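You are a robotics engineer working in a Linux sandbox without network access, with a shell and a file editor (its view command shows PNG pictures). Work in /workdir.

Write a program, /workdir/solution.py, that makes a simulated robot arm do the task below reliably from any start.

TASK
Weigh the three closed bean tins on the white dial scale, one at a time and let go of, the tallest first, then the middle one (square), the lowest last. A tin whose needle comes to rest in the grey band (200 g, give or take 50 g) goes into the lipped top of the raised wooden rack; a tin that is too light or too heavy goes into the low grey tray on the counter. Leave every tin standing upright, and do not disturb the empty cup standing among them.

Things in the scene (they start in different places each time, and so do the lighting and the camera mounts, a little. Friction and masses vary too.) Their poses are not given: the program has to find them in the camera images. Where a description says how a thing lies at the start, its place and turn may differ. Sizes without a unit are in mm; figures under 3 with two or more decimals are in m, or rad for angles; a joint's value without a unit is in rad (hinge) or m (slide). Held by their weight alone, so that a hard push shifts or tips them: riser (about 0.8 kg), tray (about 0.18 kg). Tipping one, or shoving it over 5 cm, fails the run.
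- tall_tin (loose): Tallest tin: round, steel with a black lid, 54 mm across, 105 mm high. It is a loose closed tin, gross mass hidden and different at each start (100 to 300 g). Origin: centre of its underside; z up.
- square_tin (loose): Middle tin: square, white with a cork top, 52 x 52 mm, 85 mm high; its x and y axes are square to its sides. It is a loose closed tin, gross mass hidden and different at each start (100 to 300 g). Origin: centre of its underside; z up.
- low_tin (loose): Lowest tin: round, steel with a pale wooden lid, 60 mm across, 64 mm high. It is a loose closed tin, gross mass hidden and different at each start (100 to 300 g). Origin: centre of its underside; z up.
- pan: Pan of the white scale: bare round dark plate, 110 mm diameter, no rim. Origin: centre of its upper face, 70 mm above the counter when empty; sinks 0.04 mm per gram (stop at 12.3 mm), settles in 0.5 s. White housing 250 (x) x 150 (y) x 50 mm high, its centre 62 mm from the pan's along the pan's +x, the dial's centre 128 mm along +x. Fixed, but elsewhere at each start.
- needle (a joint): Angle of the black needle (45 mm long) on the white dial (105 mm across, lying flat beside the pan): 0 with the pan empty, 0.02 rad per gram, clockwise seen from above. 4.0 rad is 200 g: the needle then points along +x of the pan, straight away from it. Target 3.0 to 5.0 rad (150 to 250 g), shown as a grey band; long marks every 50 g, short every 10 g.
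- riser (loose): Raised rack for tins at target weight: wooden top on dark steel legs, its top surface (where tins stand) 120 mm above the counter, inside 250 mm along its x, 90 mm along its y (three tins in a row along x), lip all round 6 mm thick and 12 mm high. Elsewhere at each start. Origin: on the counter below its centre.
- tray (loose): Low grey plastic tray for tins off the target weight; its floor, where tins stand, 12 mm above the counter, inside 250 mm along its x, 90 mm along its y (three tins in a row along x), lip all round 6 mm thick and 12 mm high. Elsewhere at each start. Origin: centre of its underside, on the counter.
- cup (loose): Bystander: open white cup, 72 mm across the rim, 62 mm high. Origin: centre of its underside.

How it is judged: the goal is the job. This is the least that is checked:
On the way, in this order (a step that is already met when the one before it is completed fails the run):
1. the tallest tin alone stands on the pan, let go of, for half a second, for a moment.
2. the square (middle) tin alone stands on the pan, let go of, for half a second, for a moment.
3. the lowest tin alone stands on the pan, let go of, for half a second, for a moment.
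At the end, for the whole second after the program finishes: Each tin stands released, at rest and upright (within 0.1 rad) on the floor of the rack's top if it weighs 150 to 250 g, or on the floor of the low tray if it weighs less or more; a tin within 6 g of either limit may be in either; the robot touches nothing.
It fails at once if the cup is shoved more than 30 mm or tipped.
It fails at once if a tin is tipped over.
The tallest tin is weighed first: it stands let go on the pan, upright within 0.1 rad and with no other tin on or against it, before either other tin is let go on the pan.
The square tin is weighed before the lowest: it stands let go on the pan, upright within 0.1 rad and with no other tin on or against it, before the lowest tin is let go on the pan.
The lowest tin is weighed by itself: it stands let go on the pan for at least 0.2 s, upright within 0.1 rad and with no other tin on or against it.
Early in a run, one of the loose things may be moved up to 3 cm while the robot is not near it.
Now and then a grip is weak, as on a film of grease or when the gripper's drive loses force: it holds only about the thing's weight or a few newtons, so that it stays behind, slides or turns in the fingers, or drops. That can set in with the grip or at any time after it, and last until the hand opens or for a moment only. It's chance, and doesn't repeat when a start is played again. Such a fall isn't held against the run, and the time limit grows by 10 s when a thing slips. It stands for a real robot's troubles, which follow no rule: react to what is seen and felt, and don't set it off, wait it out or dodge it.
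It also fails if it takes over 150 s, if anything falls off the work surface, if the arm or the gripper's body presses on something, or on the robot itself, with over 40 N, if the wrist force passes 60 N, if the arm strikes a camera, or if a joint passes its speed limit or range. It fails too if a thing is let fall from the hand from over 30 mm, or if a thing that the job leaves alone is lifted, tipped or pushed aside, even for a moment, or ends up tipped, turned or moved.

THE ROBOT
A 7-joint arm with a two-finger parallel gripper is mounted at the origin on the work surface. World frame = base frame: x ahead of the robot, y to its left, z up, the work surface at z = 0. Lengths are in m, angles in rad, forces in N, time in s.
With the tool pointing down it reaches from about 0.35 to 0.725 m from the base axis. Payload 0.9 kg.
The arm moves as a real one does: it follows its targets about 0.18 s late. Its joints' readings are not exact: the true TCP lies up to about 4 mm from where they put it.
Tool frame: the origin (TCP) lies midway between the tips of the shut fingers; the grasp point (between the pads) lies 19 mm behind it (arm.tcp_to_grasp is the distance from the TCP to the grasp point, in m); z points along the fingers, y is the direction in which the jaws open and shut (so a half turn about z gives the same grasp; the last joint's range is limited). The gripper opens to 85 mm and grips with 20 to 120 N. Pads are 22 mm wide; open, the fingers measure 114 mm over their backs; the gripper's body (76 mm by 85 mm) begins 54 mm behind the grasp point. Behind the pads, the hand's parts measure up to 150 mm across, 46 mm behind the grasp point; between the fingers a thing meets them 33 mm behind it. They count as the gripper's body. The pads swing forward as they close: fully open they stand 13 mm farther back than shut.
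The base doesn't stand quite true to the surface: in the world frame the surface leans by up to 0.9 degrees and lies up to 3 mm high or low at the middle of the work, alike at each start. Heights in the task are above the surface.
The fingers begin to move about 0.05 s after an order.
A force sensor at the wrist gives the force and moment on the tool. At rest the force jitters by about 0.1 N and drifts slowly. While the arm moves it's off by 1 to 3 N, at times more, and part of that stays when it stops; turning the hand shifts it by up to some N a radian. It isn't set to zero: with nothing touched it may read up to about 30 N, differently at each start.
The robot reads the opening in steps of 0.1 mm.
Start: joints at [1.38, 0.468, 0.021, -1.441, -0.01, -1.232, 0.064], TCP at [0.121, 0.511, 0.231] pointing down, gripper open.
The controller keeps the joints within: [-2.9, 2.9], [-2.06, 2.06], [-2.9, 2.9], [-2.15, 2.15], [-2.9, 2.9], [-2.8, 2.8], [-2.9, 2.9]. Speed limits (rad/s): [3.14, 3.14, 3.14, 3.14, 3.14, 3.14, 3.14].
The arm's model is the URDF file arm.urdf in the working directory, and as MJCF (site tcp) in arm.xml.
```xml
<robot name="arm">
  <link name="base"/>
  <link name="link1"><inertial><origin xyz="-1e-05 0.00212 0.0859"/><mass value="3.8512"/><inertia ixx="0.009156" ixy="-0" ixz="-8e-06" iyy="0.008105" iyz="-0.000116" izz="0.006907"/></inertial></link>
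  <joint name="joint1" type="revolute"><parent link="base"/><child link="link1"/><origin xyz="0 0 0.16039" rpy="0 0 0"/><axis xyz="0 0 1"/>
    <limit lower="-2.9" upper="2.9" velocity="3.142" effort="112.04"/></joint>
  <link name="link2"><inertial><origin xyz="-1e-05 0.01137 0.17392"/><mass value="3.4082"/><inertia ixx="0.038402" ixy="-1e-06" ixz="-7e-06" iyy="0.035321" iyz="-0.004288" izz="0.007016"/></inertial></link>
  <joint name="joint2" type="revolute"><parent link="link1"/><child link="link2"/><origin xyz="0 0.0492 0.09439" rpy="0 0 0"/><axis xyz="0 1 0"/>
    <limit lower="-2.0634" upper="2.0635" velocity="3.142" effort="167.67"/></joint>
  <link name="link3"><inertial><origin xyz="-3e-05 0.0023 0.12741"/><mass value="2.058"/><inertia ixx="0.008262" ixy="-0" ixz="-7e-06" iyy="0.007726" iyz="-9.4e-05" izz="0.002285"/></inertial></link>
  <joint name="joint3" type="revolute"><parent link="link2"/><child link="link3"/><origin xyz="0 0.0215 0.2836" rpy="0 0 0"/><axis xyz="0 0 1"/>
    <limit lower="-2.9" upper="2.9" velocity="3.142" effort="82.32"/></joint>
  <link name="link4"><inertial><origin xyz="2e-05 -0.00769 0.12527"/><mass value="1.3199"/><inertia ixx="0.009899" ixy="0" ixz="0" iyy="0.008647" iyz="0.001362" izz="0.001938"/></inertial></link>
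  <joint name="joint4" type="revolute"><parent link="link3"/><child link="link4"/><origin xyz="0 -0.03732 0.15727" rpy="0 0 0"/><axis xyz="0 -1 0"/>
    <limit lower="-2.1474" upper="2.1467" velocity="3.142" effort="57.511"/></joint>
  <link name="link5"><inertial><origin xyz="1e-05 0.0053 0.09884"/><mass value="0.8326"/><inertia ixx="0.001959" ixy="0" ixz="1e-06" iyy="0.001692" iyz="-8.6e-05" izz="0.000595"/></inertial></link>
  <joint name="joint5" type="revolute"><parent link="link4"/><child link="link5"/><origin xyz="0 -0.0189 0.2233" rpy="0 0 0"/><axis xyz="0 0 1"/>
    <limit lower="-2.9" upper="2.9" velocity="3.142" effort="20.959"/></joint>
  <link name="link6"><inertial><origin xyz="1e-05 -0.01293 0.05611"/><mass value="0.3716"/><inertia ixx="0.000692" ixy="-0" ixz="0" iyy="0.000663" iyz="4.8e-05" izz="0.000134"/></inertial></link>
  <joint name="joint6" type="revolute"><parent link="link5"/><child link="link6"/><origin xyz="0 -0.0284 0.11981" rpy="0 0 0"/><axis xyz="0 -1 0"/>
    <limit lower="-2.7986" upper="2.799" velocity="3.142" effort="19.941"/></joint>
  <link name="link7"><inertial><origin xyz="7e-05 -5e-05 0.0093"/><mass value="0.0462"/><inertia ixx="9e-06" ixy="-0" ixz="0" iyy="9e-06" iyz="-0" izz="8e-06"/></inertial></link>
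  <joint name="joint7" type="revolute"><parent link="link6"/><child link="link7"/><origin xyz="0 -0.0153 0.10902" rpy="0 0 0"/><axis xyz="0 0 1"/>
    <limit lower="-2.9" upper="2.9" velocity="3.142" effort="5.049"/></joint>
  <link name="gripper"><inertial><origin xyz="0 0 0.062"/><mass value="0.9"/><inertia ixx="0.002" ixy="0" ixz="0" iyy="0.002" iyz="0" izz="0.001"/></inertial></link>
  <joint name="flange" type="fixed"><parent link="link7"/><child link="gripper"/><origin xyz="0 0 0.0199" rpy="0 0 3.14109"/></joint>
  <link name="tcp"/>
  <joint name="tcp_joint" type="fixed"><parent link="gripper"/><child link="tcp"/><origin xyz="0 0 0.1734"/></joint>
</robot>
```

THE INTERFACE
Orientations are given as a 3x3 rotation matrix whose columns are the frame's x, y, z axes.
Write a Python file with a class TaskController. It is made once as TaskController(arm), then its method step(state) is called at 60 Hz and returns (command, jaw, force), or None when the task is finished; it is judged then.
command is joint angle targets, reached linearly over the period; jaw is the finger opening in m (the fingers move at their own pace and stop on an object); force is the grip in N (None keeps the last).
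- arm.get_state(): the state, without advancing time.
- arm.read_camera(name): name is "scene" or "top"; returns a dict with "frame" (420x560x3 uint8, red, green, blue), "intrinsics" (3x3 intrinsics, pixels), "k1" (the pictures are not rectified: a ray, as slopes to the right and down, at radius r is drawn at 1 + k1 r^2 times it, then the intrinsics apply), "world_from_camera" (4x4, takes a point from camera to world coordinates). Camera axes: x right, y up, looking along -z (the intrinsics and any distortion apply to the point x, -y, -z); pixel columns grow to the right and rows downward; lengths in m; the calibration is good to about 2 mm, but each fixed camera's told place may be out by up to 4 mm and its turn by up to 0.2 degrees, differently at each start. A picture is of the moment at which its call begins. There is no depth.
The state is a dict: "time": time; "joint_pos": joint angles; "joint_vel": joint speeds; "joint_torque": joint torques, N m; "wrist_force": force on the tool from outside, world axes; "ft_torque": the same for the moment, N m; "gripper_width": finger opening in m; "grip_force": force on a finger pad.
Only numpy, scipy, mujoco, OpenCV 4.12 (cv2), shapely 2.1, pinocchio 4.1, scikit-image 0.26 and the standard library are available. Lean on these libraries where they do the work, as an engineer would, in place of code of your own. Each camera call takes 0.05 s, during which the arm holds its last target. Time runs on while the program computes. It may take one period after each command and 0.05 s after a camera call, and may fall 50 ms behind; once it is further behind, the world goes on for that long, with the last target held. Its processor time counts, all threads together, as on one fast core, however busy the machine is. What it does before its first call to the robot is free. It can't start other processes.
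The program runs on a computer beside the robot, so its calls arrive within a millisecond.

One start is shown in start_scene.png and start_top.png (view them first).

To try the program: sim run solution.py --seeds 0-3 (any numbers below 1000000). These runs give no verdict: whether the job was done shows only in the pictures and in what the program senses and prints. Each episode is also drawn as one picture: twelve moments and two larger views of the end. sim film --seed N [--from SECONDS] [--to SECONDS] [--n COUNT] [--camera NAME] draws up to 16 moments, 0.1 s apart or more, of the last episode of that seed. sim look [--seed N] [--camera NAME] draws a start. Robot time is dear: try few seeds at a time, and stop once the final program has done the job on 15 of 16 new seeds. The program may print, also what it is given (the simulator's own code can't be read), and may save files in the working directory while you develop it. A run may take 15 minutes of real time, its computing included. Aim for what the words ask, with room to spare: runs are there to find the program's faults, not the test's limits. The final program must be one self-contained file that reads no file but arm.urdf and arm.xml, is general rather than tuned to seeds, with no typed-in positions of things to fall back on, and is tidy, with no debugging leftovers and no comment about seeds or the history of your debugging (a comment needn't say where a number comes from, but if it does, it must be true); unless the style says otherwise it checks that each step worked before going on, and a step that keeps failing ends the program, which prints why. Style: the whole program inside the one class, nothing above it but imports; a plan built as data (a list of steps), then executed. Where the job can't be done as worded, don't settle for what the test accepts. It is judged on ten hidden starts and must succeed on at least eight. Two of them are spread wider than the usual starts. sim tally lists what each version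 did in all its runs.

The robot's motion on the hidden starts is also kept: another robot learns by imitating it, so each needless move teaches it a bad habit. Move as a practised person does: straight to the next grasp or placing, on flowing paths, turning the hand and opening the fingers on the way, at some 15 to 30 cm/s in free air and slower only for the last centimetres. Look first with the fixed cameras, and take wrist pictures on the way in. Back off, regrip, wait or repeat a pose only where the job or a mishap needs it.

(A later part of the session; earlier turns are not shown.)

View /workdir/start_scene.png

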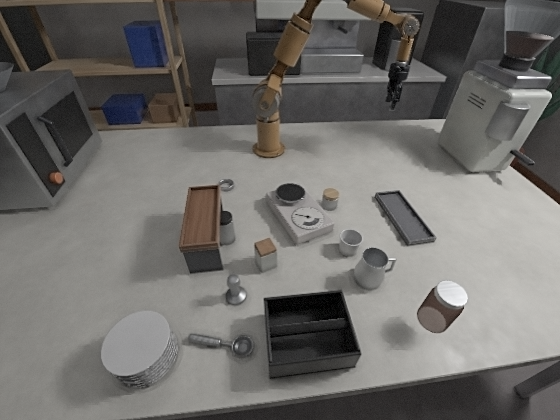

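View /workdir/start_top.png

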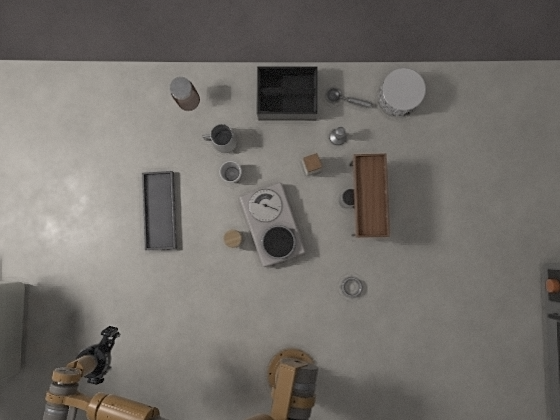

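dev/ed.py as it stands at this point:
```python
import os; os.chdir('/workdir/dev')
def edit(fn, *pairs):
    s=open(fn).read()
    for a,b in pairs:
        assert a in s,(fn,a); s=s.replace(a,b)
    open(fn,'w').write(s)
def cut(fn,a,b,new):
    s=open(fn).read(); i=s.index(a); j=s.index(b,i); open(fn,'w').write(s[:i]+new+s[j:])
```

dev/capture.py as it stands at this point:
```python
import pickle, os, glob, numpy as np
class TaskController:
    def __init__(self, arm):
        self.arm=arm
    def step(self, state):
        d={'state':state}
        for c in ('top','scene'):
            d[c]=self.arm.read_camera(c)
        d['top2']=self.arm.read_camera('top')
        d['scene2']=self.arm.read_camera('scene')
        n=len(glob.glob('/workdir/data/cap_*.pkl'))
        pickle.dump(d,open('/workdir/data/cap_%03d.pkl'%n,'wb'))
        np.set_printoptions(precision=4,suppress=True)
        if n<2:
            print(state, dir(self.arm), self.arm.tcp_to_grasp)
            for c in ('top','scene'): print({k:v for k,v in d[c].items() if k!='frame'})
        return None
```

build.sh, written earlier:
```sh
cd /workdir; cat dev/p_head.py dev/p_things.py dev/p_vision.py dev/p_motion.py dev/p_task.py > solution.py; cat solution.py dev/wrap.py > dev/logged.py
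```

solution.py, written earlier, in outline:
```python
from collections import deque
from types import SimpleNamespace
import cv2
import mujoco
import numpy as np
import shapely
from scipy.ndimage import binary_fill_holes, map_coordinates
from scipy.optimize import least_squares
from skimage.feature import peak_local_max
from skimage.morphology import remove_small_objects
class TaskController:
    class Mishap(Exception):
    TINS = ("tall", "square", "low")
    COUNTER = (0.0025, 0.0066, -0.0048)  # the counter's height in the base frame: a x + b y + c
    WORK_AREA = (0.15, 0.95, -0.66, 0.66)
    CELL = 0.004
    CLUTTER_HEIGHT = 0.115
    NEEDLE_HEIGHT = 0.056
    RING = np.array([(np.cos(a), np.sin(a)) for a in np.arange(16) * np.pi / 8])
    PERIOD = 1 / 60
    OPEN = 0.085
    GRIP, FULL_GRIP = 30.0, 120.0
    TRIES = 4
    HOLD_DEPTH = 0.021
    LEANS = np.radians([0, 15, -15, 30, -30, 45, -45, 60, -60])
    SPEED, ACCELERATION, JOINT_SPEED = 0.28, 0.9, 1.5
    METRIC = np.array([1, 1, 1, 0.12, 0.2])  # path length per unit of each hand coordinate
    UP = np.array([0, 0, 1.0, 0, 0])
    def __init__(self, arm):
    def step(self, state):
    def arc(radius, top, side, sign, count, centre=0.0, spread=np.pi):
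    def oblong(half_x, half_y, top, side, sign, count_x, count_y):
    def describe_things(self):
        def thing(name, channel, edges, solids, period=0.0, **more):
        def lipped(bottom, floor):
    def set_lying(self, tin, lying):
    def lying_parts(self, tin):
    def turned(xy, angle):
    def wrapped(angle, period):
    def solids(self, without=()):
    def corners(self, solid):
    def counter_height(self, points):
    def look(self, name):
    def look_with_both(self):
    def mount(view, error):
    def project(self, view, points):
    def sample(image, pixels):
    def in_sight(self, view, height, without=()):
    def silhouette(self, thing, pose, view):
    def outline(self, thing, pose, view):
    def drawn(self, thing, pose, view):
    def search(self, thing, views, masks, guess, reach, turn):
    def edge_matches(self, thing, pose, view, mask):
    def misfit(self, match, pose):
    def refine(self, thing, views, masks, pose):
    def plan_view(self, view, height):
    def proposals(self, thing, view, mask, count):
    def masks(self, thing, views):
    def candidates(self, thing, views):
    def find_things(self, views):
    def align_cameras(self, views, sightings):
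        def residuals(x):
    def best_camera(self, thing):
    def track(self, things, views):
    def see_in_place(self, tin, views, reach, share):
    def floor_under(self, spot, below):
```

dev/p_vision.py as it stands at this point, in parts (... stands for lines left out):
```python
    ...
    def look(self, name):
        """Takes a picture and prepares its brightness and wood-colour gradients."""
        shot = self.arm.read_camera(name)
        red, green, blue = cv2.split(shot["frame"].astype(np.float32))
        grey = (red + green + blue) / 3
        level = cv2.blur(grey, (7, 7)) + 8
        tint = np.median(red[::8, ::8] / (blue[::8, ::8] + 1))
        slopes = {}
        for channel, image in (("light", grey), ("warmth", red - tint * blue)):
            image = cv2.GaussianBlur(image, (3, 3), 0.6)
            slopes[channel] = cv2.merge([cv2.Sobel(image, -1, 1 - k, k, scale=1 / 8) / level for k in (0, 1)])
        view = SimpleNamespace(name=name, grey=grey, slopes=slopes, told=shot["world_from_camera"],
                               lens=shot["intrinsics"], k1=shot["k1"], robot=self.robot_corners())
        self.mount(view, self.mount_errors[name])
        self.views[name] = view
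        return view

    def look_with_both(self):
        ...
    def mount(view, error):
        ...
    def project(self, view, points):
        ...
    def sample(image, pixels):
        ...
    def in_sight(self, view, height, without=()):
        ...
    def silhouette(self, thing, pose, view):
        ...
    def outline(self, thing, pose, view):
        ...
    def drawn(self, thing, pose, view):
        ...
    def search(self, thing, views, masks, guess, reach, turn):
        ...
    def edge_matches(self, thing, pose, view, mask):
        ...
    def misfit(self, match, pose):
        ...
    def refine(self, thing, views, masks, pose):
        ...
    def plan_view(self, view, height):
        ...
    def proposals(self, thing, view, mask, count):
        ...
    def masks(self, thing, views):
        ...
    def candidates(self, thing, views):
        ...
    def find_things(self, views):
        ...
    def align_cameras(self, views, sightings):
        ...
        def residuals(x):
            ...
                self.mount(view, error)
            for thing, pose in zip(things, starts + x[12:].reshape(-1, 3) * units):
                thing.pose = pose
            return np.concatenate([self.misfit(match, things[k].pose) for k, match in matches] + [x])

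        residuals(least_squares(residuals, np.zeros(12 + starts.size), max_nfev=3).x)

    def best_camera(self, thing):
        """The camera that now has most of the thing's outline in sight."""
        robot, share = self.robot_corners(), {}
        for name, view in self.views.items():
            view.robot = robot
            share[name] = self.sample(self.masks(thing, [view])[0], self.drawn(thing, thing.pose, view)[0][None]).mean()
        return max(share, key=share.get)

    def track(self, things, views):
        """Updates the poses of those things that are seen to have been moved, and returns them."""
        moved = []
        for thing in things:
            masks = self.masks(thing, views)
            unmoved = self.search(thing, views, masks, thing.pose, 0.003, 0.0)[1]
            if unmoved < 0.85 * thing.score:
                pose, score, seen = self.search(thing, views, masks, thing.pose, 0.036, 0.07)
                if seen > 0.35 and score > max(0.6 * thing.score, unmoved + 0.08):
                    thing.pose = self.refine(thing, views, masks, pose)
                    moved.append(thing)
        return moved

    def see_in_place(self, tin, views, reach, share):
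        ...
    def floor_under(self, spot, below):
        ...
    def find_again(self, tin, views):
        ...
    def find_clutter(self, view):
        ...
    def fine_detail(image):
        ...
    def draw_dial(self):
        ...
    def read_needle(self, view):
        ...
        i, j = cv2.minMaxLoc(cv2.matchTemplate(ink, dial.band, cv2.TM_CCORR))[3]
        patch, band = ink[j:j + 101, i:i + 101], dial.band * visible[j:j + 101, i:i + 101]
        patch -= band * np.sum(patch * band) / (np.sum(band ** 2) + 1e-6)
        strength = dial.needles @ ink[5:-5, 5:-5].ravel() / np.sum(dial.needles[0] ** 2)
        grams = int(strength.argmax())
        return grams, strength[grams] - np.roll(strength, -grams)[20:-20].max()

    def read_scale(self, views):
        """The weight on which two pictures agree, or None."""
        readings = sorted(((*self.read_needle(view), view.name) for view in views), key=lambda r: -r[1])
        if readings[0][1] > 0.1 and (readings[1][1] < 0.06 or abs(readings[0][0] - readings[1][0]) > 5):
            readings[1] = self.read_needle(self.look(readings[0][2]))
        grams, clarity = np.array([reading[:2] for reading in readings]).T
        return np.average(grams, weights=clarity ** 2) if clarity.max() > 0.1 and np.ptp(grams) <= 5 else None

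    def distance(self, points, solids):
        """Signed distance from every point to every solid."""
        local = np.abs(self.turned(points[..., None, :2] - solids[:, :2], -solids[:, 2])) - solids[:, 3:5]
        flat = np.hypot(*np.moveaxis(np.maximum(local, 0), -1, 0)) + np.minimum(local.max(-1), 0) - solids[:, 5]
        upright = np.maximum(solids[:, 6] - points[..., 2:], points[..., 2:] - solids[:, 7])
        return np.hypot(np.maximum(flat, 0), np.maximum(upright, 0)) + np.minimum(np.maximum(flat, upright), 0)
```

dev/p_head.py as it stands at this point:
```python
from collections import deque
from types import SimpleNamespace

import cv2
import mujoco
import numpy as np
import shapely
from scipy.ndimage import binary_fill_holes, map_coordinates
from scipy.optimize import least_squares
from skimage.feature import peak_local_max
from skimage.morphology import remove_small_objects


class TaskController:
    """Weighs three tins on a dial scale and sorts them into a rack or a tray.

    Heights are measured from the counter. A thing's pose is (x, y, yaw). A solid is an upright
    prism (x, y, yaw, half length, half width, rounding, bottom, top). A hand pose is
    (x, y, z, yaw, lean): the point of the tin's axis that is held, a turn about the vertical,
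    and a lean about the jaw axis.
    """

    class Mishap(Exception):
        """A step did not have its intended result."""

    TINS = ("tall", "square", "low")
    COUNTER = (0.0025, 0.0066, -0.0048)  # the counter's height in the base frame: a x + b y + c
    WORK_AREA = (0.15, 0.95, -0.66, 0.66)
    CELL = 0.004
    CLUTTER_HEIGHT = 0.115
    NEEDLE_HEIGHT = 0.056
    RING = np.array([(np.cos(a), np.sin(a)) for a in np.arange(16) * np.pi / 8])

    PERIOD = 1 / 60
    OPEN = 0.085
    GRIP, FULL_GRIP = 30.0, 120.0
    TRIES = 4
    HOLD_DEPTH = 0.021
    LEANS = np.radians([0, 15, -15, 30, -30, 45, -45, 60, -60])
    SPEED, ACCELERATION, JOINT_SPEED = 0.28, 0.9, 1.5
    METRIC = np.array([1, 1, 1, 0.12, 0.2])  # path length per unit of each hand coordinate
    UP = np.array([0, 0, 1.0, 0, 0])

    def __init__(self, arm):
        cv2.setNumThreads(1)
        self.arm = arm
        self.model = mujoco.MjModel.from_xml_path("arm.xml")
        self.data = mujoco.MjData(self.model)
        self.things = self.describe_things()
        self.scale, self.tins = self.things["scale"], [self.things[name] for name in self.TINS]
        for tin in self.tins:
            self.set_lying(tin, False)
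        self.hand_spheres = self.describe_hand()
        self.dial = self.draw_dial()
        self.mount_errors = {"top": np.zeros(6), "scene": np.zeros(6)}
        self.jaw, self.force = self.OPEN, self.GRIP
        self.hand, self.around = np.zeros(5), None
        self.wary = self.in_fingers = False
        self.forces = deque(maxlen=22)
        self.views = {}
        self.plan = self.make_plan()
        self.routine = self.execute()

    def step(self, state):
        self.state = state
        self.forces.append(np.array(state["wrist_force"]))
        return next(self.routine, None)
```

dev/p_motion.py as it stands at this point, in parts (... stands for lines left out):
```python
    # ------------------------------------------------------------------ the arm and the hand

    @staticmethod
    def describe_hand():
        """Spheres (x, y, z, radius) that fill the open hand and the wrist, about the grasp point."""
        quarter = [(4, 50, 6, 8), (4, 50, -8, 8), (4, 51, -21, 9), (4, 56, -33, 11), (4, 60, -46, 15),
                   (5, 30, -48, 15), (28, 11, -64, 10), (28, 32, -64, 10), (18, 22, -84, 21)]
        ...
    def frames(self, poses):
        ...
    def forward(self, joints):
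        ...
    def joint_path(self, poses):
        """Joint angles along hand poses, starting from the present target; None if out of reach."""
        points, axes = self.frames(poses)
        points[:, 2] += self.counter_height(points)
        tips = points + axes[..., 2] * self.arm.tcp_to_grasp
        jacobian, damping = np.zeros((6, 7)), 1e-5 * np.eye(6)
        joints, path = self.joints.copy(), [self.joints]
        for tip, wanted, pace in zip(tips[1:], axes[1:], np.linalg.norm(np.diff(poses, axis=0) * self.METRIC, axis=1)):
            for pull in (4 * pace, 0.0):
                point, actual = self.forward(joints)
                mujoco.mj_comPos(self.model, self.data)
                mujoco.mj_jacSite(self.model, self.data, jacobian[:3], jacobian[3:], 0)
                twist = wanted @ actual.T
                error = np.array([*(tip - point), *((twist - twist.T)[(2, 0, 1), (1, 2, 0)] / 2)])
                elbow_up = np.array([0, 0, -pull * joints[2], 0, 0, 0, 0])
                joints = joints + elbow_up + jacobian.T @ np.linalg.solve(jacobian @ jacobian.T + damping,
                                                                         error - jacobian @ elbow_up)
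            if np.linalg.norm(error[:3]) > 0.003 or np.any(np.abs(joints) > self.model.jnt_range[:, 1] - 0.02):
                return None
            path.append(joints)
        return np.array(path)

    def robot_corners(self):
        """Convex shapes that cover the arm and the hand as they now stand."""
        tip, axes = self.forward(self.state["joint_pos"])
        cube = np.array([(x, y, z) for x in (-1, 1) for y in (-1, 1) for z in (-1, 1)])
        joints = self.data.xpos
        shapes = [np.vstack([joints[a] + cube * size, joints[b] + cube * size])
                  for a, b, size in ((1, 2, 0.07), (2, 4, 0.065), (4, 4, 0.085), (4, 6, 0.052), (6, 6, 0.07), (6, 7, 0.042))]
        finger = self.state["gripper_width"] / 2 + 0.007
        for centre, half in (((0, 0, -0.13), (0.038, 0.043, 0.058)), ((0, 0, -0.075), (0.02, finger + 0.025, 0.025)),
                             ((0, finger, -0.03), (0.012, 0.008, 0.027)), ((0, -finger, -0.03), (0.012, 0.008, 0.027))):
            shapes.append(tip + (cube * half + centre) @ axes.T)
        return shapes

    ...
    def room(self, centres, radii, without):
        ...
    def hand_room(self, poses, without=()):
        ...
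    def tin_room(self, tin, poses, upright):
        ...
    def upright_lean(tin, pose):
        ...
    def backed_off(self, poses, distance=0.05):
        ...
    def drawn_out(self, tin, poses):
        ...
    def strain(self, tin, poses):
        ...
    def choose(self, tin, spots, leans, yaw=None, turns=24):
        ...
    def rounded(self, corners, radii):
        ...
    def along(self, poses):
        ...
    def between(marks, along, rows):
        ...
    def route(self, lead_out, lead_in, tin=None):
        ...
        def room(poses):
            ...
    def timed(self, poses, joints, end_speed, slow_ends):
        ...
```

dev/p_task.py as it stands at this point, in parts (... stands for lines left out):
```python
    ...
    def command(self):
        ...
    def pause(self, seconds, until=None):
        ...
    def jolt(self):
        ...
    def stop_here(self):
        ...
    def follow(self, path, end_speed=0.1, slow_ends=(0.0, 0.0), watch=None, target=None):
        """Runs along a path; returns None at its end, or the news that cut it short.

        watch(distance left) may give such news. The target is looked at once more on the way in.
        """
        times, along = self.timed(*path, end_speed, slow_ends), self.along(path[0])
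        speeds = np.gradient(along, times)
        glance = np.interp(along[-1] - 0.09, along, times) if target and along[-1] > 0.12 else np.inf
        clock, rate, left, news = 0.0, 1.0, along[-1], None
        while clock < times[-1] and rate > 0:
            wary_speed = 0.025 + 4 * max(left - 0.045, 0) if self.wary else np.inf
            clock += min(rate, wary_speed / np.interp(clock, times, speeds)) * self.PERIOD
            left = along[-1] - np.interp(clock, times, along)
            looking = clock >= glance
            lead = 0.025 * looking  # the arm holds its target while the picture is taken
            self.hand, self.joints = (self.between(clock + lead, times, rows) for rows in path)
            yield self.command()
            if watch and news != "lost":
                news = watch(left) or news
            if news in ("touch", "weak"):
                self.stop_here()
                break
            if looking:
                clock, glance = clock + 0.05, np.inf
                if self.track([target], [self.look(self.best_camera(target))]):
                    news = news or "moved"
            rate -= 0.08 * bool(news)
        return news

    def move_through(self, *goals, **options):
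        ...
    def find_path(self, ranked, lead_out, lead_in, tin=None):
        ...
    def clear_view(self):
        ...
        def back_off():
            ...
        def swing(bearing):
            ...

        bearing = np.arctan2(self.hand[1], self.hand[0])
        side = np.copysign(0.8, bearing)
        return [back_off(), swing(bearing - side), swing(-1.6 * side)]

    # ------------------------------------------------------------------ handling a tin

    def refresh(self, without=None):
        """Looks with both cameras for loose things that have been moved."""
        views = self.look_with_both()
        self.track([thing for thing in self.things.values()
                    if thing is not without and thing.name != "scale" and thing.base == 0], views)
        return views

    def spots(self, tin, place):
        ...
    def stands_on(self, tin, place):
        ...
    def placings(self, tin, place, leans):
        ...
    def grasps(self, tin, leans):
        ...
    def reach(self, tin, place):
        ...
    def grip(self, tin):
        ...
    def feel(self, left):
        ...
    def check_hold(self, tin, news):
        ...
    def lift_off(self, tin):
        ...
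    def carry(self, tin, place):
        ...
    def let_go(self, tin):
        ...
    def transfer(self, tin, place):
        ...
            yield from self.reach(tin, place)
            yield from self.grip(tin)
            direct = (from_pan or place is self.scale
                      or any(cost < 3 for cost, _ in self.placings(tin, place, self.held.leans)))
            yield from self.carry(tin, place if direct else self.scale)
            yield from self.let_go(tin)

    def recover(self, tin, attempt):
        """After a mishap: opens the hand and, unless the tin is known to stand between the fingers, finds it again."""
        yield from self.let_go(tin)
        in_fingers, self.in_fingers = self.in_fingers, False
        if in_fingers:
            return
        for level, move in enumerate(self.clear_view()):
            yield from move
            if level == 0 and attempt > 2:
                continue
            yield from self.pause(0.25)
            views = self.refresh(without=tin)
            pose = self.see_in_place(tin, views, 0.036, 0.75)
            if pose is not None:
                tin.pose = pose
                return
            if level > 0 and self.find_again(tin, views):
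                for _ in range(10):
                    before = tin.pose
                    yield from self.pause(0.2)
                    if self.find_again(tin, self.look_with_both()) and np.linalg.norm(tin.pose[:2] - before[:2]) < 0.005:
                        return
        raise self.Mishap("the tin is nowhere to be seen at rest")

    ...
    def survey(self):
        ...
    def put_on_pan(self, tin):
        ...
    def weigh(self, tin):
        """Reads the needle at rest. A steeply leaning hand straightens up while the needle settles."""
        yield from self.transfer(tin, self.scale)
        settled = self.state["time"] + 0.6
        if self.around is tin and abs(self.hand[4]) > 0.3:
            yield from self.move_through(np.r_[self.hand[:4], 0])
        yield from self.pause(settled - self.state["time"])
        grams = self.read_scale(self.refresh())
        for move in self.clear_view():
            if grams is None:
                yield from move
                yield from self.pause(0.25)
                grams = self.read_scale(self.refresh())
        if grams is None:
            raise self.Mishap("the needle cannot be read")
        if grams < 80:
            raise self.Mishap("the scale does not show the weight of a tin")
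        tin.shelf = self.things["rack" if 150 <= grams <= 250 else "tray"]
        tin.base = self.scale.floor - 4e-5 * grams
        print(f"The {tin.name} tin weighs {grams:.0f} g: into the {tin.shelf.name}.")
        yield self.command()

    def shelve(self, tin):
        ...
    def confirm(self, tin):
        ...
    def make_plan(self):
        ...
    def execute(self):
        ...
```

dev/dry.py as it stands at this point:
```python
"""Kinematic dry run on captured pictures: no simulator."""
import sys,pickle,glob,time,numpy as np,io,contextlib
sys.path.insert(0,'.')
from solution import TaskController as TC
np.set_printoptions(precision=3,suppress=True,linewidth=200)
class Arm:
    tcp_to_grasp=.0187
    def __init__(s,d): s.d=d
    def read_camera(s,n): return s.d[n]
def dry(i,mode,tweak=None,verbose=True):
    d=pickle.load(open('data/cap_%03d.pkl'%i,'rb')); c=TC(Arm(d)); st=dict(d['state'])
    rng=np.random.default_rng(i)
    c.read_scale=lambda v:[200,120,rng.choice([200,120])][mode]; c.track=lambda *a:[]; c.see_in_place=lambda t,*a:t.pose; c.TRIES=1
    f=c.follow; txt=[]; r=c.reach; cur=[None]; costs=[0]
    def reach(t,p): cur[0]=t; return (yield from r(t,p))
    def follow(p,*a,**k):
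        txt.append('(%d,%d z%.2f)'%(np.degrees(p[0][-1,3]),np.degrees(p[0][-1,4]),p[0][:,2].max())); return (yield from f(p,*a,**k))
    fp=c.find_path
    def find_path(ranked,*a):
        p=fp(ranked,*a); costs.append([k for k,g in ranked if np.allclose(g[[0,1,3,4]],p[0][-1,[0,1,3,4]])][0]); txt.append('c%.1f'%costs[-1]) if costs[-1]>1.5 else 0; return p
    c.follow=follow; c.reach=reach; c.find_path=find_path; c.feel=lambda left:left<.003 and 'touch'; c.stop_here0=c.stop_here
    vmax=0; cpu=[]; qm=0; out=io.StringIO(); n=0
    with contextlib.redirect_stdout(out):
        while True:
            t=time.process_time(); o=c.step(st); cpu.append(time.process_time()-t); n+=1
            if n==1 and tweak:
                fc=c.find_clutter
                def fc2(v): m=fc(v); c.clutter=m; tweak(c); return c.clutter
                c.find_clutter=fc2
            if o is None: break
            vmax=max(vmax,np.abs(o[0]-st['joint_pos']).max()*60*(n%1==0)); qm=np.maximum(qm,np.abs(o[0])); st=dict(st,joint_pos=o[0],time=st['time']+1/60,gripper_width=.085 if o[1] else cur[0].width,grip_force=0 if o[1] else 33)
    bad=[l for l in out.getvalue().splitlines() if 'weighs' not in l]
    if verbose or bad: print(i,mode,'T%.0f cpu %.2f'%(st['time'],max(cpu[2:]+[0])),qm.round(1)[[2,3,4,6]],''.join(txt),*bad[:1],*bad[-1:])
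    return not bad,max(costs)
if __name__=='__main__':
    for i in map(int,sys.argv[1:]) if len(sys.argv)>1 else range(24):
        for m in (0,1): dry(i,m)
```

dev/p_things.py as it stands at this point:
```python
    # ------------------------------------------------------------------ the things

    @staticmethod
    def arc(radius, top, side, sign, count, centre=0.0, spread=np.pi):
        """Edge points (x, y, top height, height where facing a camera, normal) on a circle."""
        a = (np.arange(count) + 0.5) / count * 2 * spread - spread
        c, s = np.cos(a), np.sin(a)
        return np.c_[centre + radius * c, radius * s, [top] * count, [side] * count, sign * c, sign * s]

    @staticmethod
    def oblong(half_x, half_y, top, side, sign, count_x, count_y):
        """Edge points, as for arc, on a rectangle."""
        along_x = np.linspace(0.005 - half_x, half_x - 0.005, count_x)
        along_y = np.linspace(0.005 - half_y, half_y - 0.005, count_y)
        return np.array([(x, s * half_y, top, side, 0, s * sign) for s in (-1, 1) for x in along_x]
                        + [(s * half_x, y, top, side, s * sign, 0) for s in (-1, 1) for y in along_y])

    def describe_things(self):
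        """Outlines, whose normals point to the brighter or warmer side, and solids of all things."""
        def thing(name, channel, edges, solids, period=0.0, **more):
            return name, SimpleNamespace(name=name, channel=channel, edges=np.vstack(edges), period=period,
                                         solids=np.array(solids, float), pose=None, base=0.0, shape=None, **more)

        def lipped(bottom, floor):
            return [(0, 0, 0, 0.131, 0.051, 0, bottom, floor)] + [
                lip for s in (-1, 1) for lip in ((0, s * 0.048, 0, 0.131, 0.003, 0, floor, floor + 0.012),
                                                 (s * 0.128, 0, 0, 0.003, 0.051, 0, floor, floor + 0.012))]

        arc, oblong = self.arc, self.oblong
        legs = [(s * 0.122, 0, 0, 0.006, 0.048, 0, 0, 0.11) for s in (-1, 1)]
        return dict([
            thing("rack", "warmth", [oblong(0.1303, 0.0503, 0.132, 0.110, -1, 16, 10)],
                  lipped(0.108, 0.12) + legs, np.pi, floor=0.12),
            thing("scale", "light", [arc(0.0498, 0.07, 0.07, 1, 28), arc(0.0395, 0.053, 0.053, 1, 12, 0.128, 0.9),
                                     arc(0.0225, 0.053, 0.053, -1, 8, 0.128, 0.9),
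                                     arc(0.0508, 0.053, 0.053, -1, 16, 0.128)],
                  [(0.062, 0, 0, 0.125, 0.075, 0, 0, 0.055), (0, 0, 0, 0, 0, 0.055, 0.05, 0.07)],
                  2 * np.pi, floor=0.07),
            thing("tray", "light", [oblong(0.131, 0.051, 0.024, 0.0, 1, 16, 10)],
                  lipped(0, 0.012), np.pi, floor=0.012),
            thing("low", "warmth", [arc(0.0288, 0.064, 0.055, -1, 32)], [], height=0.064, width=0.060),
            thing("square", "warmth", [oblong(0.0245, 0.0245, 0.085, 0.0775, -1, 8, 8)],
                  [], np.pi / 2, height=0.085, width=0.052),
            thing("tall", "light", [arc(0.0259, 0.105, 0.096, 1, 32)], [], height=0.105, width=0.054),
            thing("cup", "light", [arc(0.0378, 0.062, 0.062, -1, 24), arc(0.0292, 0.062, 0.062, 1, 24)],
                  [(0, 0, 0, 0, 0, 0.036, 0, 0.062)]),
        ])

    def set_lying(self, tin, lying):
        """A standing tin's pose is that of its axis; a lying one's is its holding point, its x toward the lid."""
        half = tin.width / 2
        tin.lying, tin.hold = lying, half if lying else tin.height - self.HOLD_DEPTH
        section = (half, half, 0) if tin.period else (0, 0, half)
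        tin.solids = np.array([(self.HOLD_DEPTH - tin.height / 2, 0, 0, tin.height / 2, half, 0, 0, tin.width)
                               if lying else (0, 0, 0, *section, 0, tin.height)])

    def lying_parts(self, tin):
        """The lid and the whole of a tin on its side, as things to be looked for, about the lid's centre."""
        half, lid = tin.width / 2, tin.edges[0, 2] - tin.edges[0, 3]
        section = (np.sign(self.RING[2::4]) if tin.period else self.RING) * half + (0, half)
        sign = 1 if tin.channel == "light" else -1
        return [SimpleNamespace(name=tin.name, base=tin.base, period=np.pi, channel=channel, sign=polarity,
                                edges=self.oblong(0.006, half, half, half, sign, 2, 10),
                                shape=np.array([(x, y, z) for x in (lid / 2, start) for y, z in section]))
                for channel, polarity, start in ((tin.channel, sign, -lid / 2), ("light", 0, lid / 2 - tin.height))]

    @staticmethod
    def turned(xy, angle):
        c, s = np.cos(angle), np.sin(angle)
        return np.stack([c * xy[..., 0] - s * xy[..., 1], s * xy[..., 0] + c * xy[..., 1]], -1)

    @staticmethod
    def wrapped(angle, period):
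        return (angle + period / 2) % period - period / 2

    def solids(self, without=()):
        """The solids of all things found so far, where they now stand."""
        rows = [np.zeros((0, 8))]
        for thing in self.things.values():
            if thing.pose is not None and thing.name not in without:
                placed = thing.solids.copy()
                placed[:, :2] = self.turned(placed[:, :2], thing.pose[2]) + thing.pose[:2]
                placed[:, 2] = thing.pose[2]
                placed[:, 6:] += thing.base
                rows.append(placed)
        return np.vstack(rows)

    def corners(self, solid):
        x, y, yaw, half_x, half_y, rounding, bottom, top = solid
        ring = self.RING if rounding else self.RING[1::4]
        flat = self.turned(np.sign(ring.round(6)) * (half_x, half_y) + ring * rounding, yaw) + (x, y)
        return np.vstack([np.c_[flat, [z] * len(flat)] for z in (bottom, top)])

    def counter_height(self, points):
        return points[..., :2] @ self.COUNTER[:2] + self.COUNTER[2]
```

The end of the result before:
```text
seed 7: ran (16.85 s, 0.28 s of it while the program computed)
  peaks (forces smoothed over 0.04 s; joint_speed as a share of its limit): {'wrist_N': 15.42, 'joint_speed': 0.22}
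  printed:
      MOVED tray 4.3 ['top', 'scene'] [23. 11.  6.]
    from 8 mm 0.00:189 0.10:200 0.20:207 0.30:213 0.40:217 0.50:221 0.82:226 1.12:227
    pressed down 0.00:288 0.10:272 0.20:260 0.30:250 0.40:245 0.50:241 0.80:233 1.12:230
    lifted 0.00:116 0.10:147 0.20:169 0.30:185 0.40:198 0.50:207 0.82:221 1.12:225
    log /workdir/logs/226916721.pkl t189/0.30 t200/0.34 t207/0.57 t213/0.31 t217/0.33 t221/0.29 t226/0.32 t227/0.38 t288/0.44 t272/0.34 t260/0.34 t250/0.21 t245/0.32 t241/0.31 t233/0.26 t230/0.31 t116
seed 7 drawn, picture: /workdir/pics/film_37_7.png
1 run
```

```bash
cd /workdir/dev; python - <<'E'
from ed import *
cut('p_vision.py',"    def read_scale(","    def distance(",'''    def read_scale(self, views):
        """The weight that the clearest picture, and any that agrees with it, shows; None if none is clear."""
        grams, clarity = np.array([self.read_needle(view) for view in views]).T
        clarity[np.abs(grams - grams[clarity.argmax()]) > 6] = 0
        return np.average(grams, weights=clarity ** 2) if clarity.sum() > 0.15 else None

''')
cut('p_vision.py',"    def best_camera(","    def track(",'''    def best_camera(self, thing, joints):
        """The largest share of the thing's outline that a camera has in sight with the arm so placed, and its name."""
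        robot, shares = self.robot_corners(joints), []
        for first in self.first_views:
            view = SimpleNamespace(**{**vars(first), "robot": robot})
            visible = self.sample(self.masks(thing, [view])[0], self.drawn(thing, thing.pose, view)[0][None])
            shares.append((visible.mean(), view.name))
        return max(shares)

''')
edit('p_vision.py',("        self.views[name] = view\n",""),("robot=self.robot_corners())",'robot=self.robot_corners(self.state["joint_pos"]))'))
edit('p_head.py',("        self.views = {}\n",""),("    PERIOD = 1 / 60\n","    PERIOD, LAG = 1 / 60, 0.18\n"))
edit('p_motion.py',("def robot_corners(self):","def robot_corners(self, joints):"),("the arm and the hand as they now stand","the arm and the hand"),('''self.forward(self.state["joint_pos"])
        cube''','''self.forward(joints)
        cube'''),("        joints = self.data.xpos\n","        links = self.data.xpos\n"),("[joints[a] + cube * size, joints[b] + cube * size]","[links[a] + cube * size, links[b] + cube * size]"))
edit('p_task.py',("        glance = np.interp(along[-1] - 0.09, along, times) if target and along[-1] > 0.12 else np.inf\n",
"        glance, camera, nearby = self.plan_glance(target, path, times, along) if target else (np.inf, None, [])\n"),
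 ("if self.track([target], [self.look(self.best_camera(target))]):","if self.track(nearby, [self.look(camera)]):"),
 ("    def follow(",'''    def plan_glance(self, target, path, times, along):
        """The last good moment on a path to check the target, the camera to do it, and the things to check."""
        nearby = [thing for thing in self.loose_things() if thing is target or (
            target in self.tins and self.distance(np.r_[target.pose[:2], target.height], self.placed(thing)).min() < 0.1)]
        for distance in (0.09, 0.14, 0.2, 0.28):
            if distance < along[-1] - 0.03:
                moment = np.interp(along[-1] - distance, along, times)
                share, camera = self.best_camera(target, self.between(moment - self.LAG, times, path[1]))
                if share > 0.4:
                    return moment, camera, nearby
        return np.inf, None, []

    def follow('''),
 ('''        self.track([thing for thing in self.things.values()
                    if thing is not without and thing.name != "scale" and thing.base == 0], views)
''','''        self.track([thing for thing in self.loose_things() if thing is not without], views)
'''),("            target in self.tins and","            target.name in self.TINS and"),
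 ("    def refresh(",'''    def loose_things(self):
        return [thing for thing in self.things.values() if thing is not self.scale and thing.base == 0]

    def refresh('''),
 ("settled = self.state[\"time\"] + 0.6","settled = self.state[\"time\"] + 0.8"),
 ("        grams = self.read_scale(self.refresh())\n        for","        grams = yield from self.rested_weight()\n        for"),
 ("                grams = self.read_scale(self.refresh())\n","                grams = yield from self.rested_weight()\n"),
 ("    def recover(",'''    def rested_weight(self):
        """The scale's reading once it has stopped changing; None if the needle cannot be seen."""
        grams = self.read_scale(self.refresh())
        for _ in range(8):
            if grams is None:
                break
            yield from self.pause(0.3)
            before, grams = grams, self.read_scale(self.look_with_both())
            if grams is not None and abs(grams - before) < 2.5:
                return grams
        return None

    def recover('''))
cut('p_things.py',"    def solids(","    def corners",'''    def placed(self, thing):
        """A thing's solids, where it now stands."""
        solids = thing.solids.copy()
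        solids[:, :2] = self.turned(solids[:, :2], thing.pose[2]) + thing.pose[:2]
        solids[:, 2] = thing.pose[2]
        solids[:, 6:] += thing.base
        return solids

    def solids(self, without=()):
        """The solids of all things found so far."""
        return np.vstack([np.zeros((0, 8))] + [self.placed(thing) for thing in self.things.values()
                                               if thing.pose is not None and thing.name not in without])

''')
edit('dry.py',("    c.follow=follow;","""    pg=c.plan_glance
    def plan_glance(t,p,times,along):
        r=pg(t,p,times,along); txt.append('g%s%d'%(str(r[1])[0],100*(along[-1]-np.interp(r[0],times,along)))) if r[1] is None or along[-1]-np.interp(r[0],times,along)>.1 else 0; return r
    c.plan_glance=plan_glance; c.follow=follow;"""))
E
cd ..; sh dev/build.sh; OMP_NUM_THREADS=1 python dev/dry.py | grep -E 'g[tsN]|Giv' | cut -c1-250
cat > dev/whichseed.py <<'E'
import subprocess,cv2,numpy as np,os
out=[]
for n in (3,11,12,36,53,60,64,72,84,86,91,112):
    ref=cv2.imread('looks/look_%03d.png'%n).astype(float)
    for s in (n+97,n+96,n+98,n+95,n+99):
        f=subprocess.run(['sim','look','--seed',str(s),'--camera','top'],capture_output=True,text=True).stdout.split()[-1]
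        d=np.abs(cv2.imread(f)-ref).mean()
        if d<4: out.append((n,s)); break
print(out)
E
python dev/whichseed.py
```

```text
[(3, 101), (11, 108), (12, 109), (36, 133), (53, 150), (60, 157), (64, 161), (72, 169), (84, 181), (86, 183), (91, 188), (112, 209)]
```

```bash
cd /workdir; sim run dev/capture.py --seeds 101,108,109,133,150,157,161,169,181,183,188,209 | tail -1
cat > dev/tv.py <<'E'
import sys,pickle,glob,time,numpy as np,cv2
sys.path.insert(0,'.')
from solution import TaskController as TC
np.set_printoptions(precision=3,suppress=True,linewidth=200)
class Arm:
    tcp_to_grasp=.0187
    def __init__(s,d): s.d=d
    def read_camera(s,n): return s.d[n]
def load(i):
    d=pickle.load(open('data/cap_%03d.pkl'%i,'rb')); c=TC(Arm(d)); c.state=d['state']; return d,c
def overlay(c,d,views):
    out=[]
    for v in views:
        im=cv2.resize(d[v.name]['frame'],None,fx=2,fy=2,interpolation=cv2.INTER_CUBIC)
        for k,t in enumerate(c.things.values()):
            for p in c.drawn(t,t.pose,v)[0][::2]: cv2.circle(im,tuple(np.round(p*2+.5).astype(int)),1,[(0,255,0),(255,0,0),(0,255,255),(255,255,0),(0,0,255),(255,0,255),(255,255,255)][k],-1)
        x,y=(c.project(v,np.r_[c.things['rack'].pose[:2],.08])*2).astype(int); out.append(im[y-130:y+130,x-135:x+135])
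    return np.hstack(out)
if __name__=='__main__':
  ims=[]
  for i in range(int(sys.argv[1]),int(sys.argv[2])):
    d,c=load(i); views=c.look_with_both(); dbg=[]; cd=c.candidates
    def cand(t,v): r=cd(t,v); dbg.extend(r); return r
    c.candidates=cand
    try: s=c.find_things(views)
    except c.Mishap as e: print(i,e); continue
    c.align_cameras(views,s); txt=''
    for n in s:
        ot=max([x[0] for x in dbg if x[1]==n and np.linalg.norm(x[2][0][:2]-s[n][0][:2])>.02]+[0]); txt+=' %s %.2f/%.2f'%(n,c.things[n].score,ot)
    print(i,txt,[c.read_needle(v)[0] for v in views]); ims.append(overlay(c,d,views))
  cv2.imwrite('pics/z.png',np.vstack([np.hstack(ims[k:k+3]) for k in range(0,12,3)])[...,::-1])
E
OMP_NUM_THREADS=1 python dev/tv.py 24 36; OMP_NUM_THREADS=1 python dev/dry.py $(seq 24 35) | cut -c1-330
```

View /workdir/pics/z.png

```text
12 run
24  rack 0.46/0.16 scale 0.63/0.21 tray 0.66/0.34 tall 0.73/0.36 low 0.45/0.35 square 0.36/0.39 cup 0.29/0.26 [312, 0]
25  rack 0.48/0.17 scale 0.65/0.34 tray 0.58/0.36 tall 0.73/0.46 square 0.47/0.38 low 0.45/0.44 cup 0.44/0.25 [313, 0]
26  rack 0.42/0.15 scale 0.64/0.28 tray 0.58/0.38 tall 0.74/0.50 square 0.46/0.38 low 0.44/0.37 cup 0.55/0.25 [0, 313]
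27  rack 0.45/0.16 scale 0.66/0.23 tray 0.63/0.28 tall 0.63/0.42 low 0.48/0.42 square 0.46/0.39 cup 0.28/0.25 [313, 2]
28  rack 0.45/0.17 scale 0.66/0.24 tray 0.65/0.33 tall 0.68/0.39 low 0.45/0.40 square 0.41/0.32 cup 0.39/0.20 [313, 0]
29  rack 0.42/0.17 scale 0.59/0.31 tray 0.60/0.31 tall 0.67/0.46 square 0.48/0.36 low 0.42/0.42 cup 0.28/0.23 [313, 240]
30  rack 0.46/0.15 scale 0.60/0.33 tray 0.60/0.28 tall 0.65/0.40 low 0.45/0.34 square 0.44/0.40 cup 0.42/0.23 [313, 239]
31  rack 0.38/0.16 scale 0.61/0.27 tray 0.50/0.41 tall 0.71/0.34 square 0.36/0.33 low 0.35/0.35 cup 0.41/0.21 [313, 0]
32  rack 0.42/0.16 scale 0.60/0.24 tray 0.62/0.29 tall 0.73/0.42 low 0.45/0.32 square 0.43/0.40 cup 0.41/0.17 [313, 313]
33  rack 0.40/0.15 scale 0.65/0.36 tray 0.67/0.39 tall 0.74/0.36 square 0.46/0.29 low 0.37/0.45 cup 0.25/0.25 [0, 313]
34  rack 0.45/0.16 scale 0.65/0.26 tray 0.58/0.31 tall 0.60/0.34 square 0.44/0.32 low 0.42/0.41 cup 0.38/0.24 [0, 313]
35  rack 0.46/0.14 scale 0.64/0.34 tray 0.65/0.34 tall 0.74/0.32 square 0.46/0.37 low 0.42/0.36 cup 0.33/0.15 [0, 3]
24 0 T30 cpu 0.10 [0.3 1.8 1.  2.3] (45,0 z0.25)(42,0 z0.20)(30,0 z0.26)c2.5(86,45 z0.28)(72,45 z0.32)(72,0 z0.13)(0,0 z0.31)(0,0 z0.26)(-2,0 z0.16)(0,0 z0.29)(0,0 z0.23)
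24 1 T30 cpu 0.06 [0.3 1.8 0.6 1. ] (45,0 z0.25)(42,0 z0.20)(34,0 z0.20)c2.5(-93,-45 z0.17)(-47,-45 z0.24)(-47,0 z0.13)(4,0 z0.22)(0,0 z0.16)(-2,0 z0.16)(4,0 z0.17)(4,0 z0.12)
25 0 T28 cpu 0.06 [0.2 1.8 0.2 1.1] (90,-14 z0.25)(80,-14 z0.20)(45,-14 z0.26)(-8,0 z0.27)(5,0 z0.18)(0,0 z0.24)(0,0 z0.26)(5,0 z0.20)(0,0 z0.22)(0,0 z0.23)
25 1 T34 cpu 0.08 [0.2 1.9 0.2 1.1] (90,-14 z0.25)(80,-14 z0.20)(28,-14 z0.26)(-8,0 z0.18)(5,0 z0.18)(-1,0 z0.24)(0,0 z0.15)(5,0 z0.20)(-1,0 z0.21)(-1,0 z0.12)
26 0 T30 cpu 0.10 [0.3 1.9 0.3 1. ] (14,0 z0.25)(22,0 z0.24)(13,0 z0.26)(-6,0 z0.28)(-7,0 z0.32)(-1,0 z0.24)(75,-14 z0.26)(67,-14 z0.16)(67,0 z0.11)(13,0 z0.28)(13,0 z0.23)
26 1 T36 cpu 0.08 [0.3 1.9 0.3 1. ] (14,0 z0.25)(22,0 z0.24)(3,0 z0.26)(-6,0 z0.17)(-7,0 z0.22)(3,0 z0.24)(75,-14 z0.18)(67,-14 z0.16)(67,0 z0.11)(3,0 z0.21)(3,0 z0.12)
27 0 T31 cpu 0.08 [0.5 2.  1.6 2.5] c1.8(90,59 z0.25)gs14(-5,59 z0.20)(-5,0 z0.15)(-2,0 z0.26)(-26,0 z0.27)(-35,0 z0.18)(-2,0 z0.24)(0,0 z0.26)(-5,0 z0.28)(-2,0 z0.27)(-2,0 z0.23)
27 1 T37 cpu 0.11 [0.5 1.8 1.6 2.5] c1.8(90,59 z0.25)gs14(-5,59 z0.20)(-5,0 z0.15)(-5,14 z0.15)(0,14 z0.26)(-26,0 z0.18)(-35,0 z0.18)(0,0 z0.24)(0,0 z0.15)(-5,0 z0.20)(0,0 z0.21)(0,0 z0.12)
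28 0 T31 cpu 0.11 [0.2 1.9 0.3 0.9] (44,0 z0.25)(5,0 z0.20)(12,0 z0.26)c7.8(83,-14 z0.28)(5,-14 z0.32)(5,0 z0.13)(-2,0 z0.23)(0,0 z0.26)(-9,0 z0.16)(-2,0 z0.27)(-2,0 z0.23)
28 1 T36 cpu 0.10 [0.2 1.9 0.3 1.5] (44,0 z0.25)(5,0 z0.20)(10,0 z0.26)c7.8(83,-14 z0.17)(5,-14 z0.24)(85,-14 z0.24)(30,0 z0.18)(5,0 z0.16)(5,14 z0.11)c3.7(-19,14 z0.21)(-19,14 z0.12)
29 0 T30 cpu 0.11 [0.2 1.5 0.5 1.3] (89,-29 z0.25)(1,-29 z0.20)(1,0 z0.15)(-3,0 z0.26)c1.5(71,0 z0.28)(61,0 z0.32)(-3,0 z0.24)(0,0 z0.26)(1,0 z0.16)(-3,0 z0.22)(-3,0 z0.23)
29 1 T35 cpu 0.12 [0.2 1.7 0.5 1.3] (89,-29 z0.25)(1,-29 z0.20)(1,0 z0.15)(2,0 z0.26)c1.5(71,0 z0.17)(61,0 z0.22)(2,0 z0.24)(0,0 z0.18)(1,0 z0.16)(2,0 z0.21)(2,0 z0.12)
30 0 T29 cpu 0.07 [0.3 1.8 0.9 1.8] c1.6(90,-59 z0.25)(140,-59 z0.20)(140,0 z0.15)(57,0 z0.26)(97,0 z0.27)(95,0 z0.22)(-2,0 z0.24)(0,0 z0.26)(5,0 z0.16)(12,0 z0.22)(12,0 z0.23)
30 1 T34 cpu 0.11 [0.4 1.9 0.9 1.5] c1.6(90,-59 z0.25)(140,-59 z0.20)(140,0 z0.15)(11,0 z0.26)(-82,0 z0.17)(5,0 z0.22)(-3,0 z0.24)(0,0 z0.18)(5,0 z0.16)(-3,0 z0.21)(-3,0 z0.12)
31 0 T10 cpu 0.02 [0.1 1.7 0.2 0.9] (74,0 z0.25)(67,0 z0.20)(67,14 z0.15)(47,14 z0.25) 9.7 s, put_on_pan (square tin): there is no clear way for the hand. Giving up: put_on_pan (square tin) failed 1 times.
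31 1 T10 cpu 0.08 [0.2 1.6 0.1 0.9] (74,0 z0.25)(67,0 z0.20)(16,0 z0.26) 10.3 s, put_on_pan (square tin): there is no clear way for the hand. Giving up: put_on_pan (square tin) failed 1 times.
32 0 T34 cpu 0.05 [1.  1.8 0.6 1.7] (59,0 z0.25)(61,0 z0.20)(25,0 z0.26)(-76,45 z0.27)(1,45 z0.18)(1,0 z0.13)(-4,0 z0.24)(45,0 z0.25)(46,0 z0.16)(10,0 z0.22)(10,0 z0.23)
32 1 T30 cpu 0.07 [1.1 1.9 0.5 1.7] (59,0 z0.25)(61,0 z0.20)(43,0 z0.20)(-76,45 z0.17)(1,45 z0.22)(1,0 z0.13)(-1,0 z0.18)(45,0 z0.16)(46,0 z0.16)(13,0 z0.16)(13,0 z0.12)
33 0 T28 cpu 0.08 [0.2 1.7 0.4 1.4] (89,0 z0.25)(21,0 z0.26)(16,0 z0.26)(-22,0 z0.27)(-23,0 z0.22)(1,0 z0.24)(-75,-29 z0.28)(-68,-29 z0.16)(-68,0 z0.11)(-13,0 z0.23)(-13,0 z0.23)
33 1 T35 cpu 0.10 [0.2 1.8 0.4 1.4] (89,0 z0.25)(21,0 z0.26)(29,0 z0.26)(67,0 z0.17)(21,0 z0.22)(0,0 z0.24)(-75,-29 z0.18)(-68,-29 z0.16)(-68,0 z0.11)(0,0 z0.21)(0,0 z0.12)
34 0 T31 cpu 0.10 [0.4 2.  0.8 2.1] (0,0 z0.25)(-8,0 z0.26)(1,0 z0.26)(9,0 z0.27)(6,0 z0.18)(1,0 z0.24)(90,29 z0.26)(36,29 z0.16)(36,0 z0.11)(16,0 z0.27)(16,0 z0.23)
34 1 T28 cpu 0.08 [0.7 2.1 0.8 2. ] (0,0 z0.25)(-8,0 z0.26)(-1,0 z0.21)(9,0 z0.17)(6,0 z0.18)(-1,0 z0.18)(90,29 z0.15)(36,29 z0.17)(36,0 z0.11)(13,0 z0.16)(13,0 z0.12)
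35 0 T30 cpu 0.11 [0.2 1.7 0.5 1. ] (75,0 z0.25)(67,0 z0.20)(39,0 z0.26)(55,-14 z0.28)(52,-14 z0.18)(52,0 z0.13)(-5,0 z0.23)(-74,-29 z0.28)(-7,-29 z0.28)(-7,0 z0.11)(-5,0 z0.22)(-5,0 z0.23)
35 1 T33 cpu 0.09 [0.2 1.8 0.5 0.9] (75,0 z0.25)(67,0 z0.20)(17,0 z0.26)(55,-14 z0.18)(52,-14 z0.18)(52,0 z0.13)(2,0 z0.24)(-74,-29 z0.15)(-7,-29 z0.22)(-7,0 z0.11)(-12,0 z0.21)(-12,0 z0.12)
```

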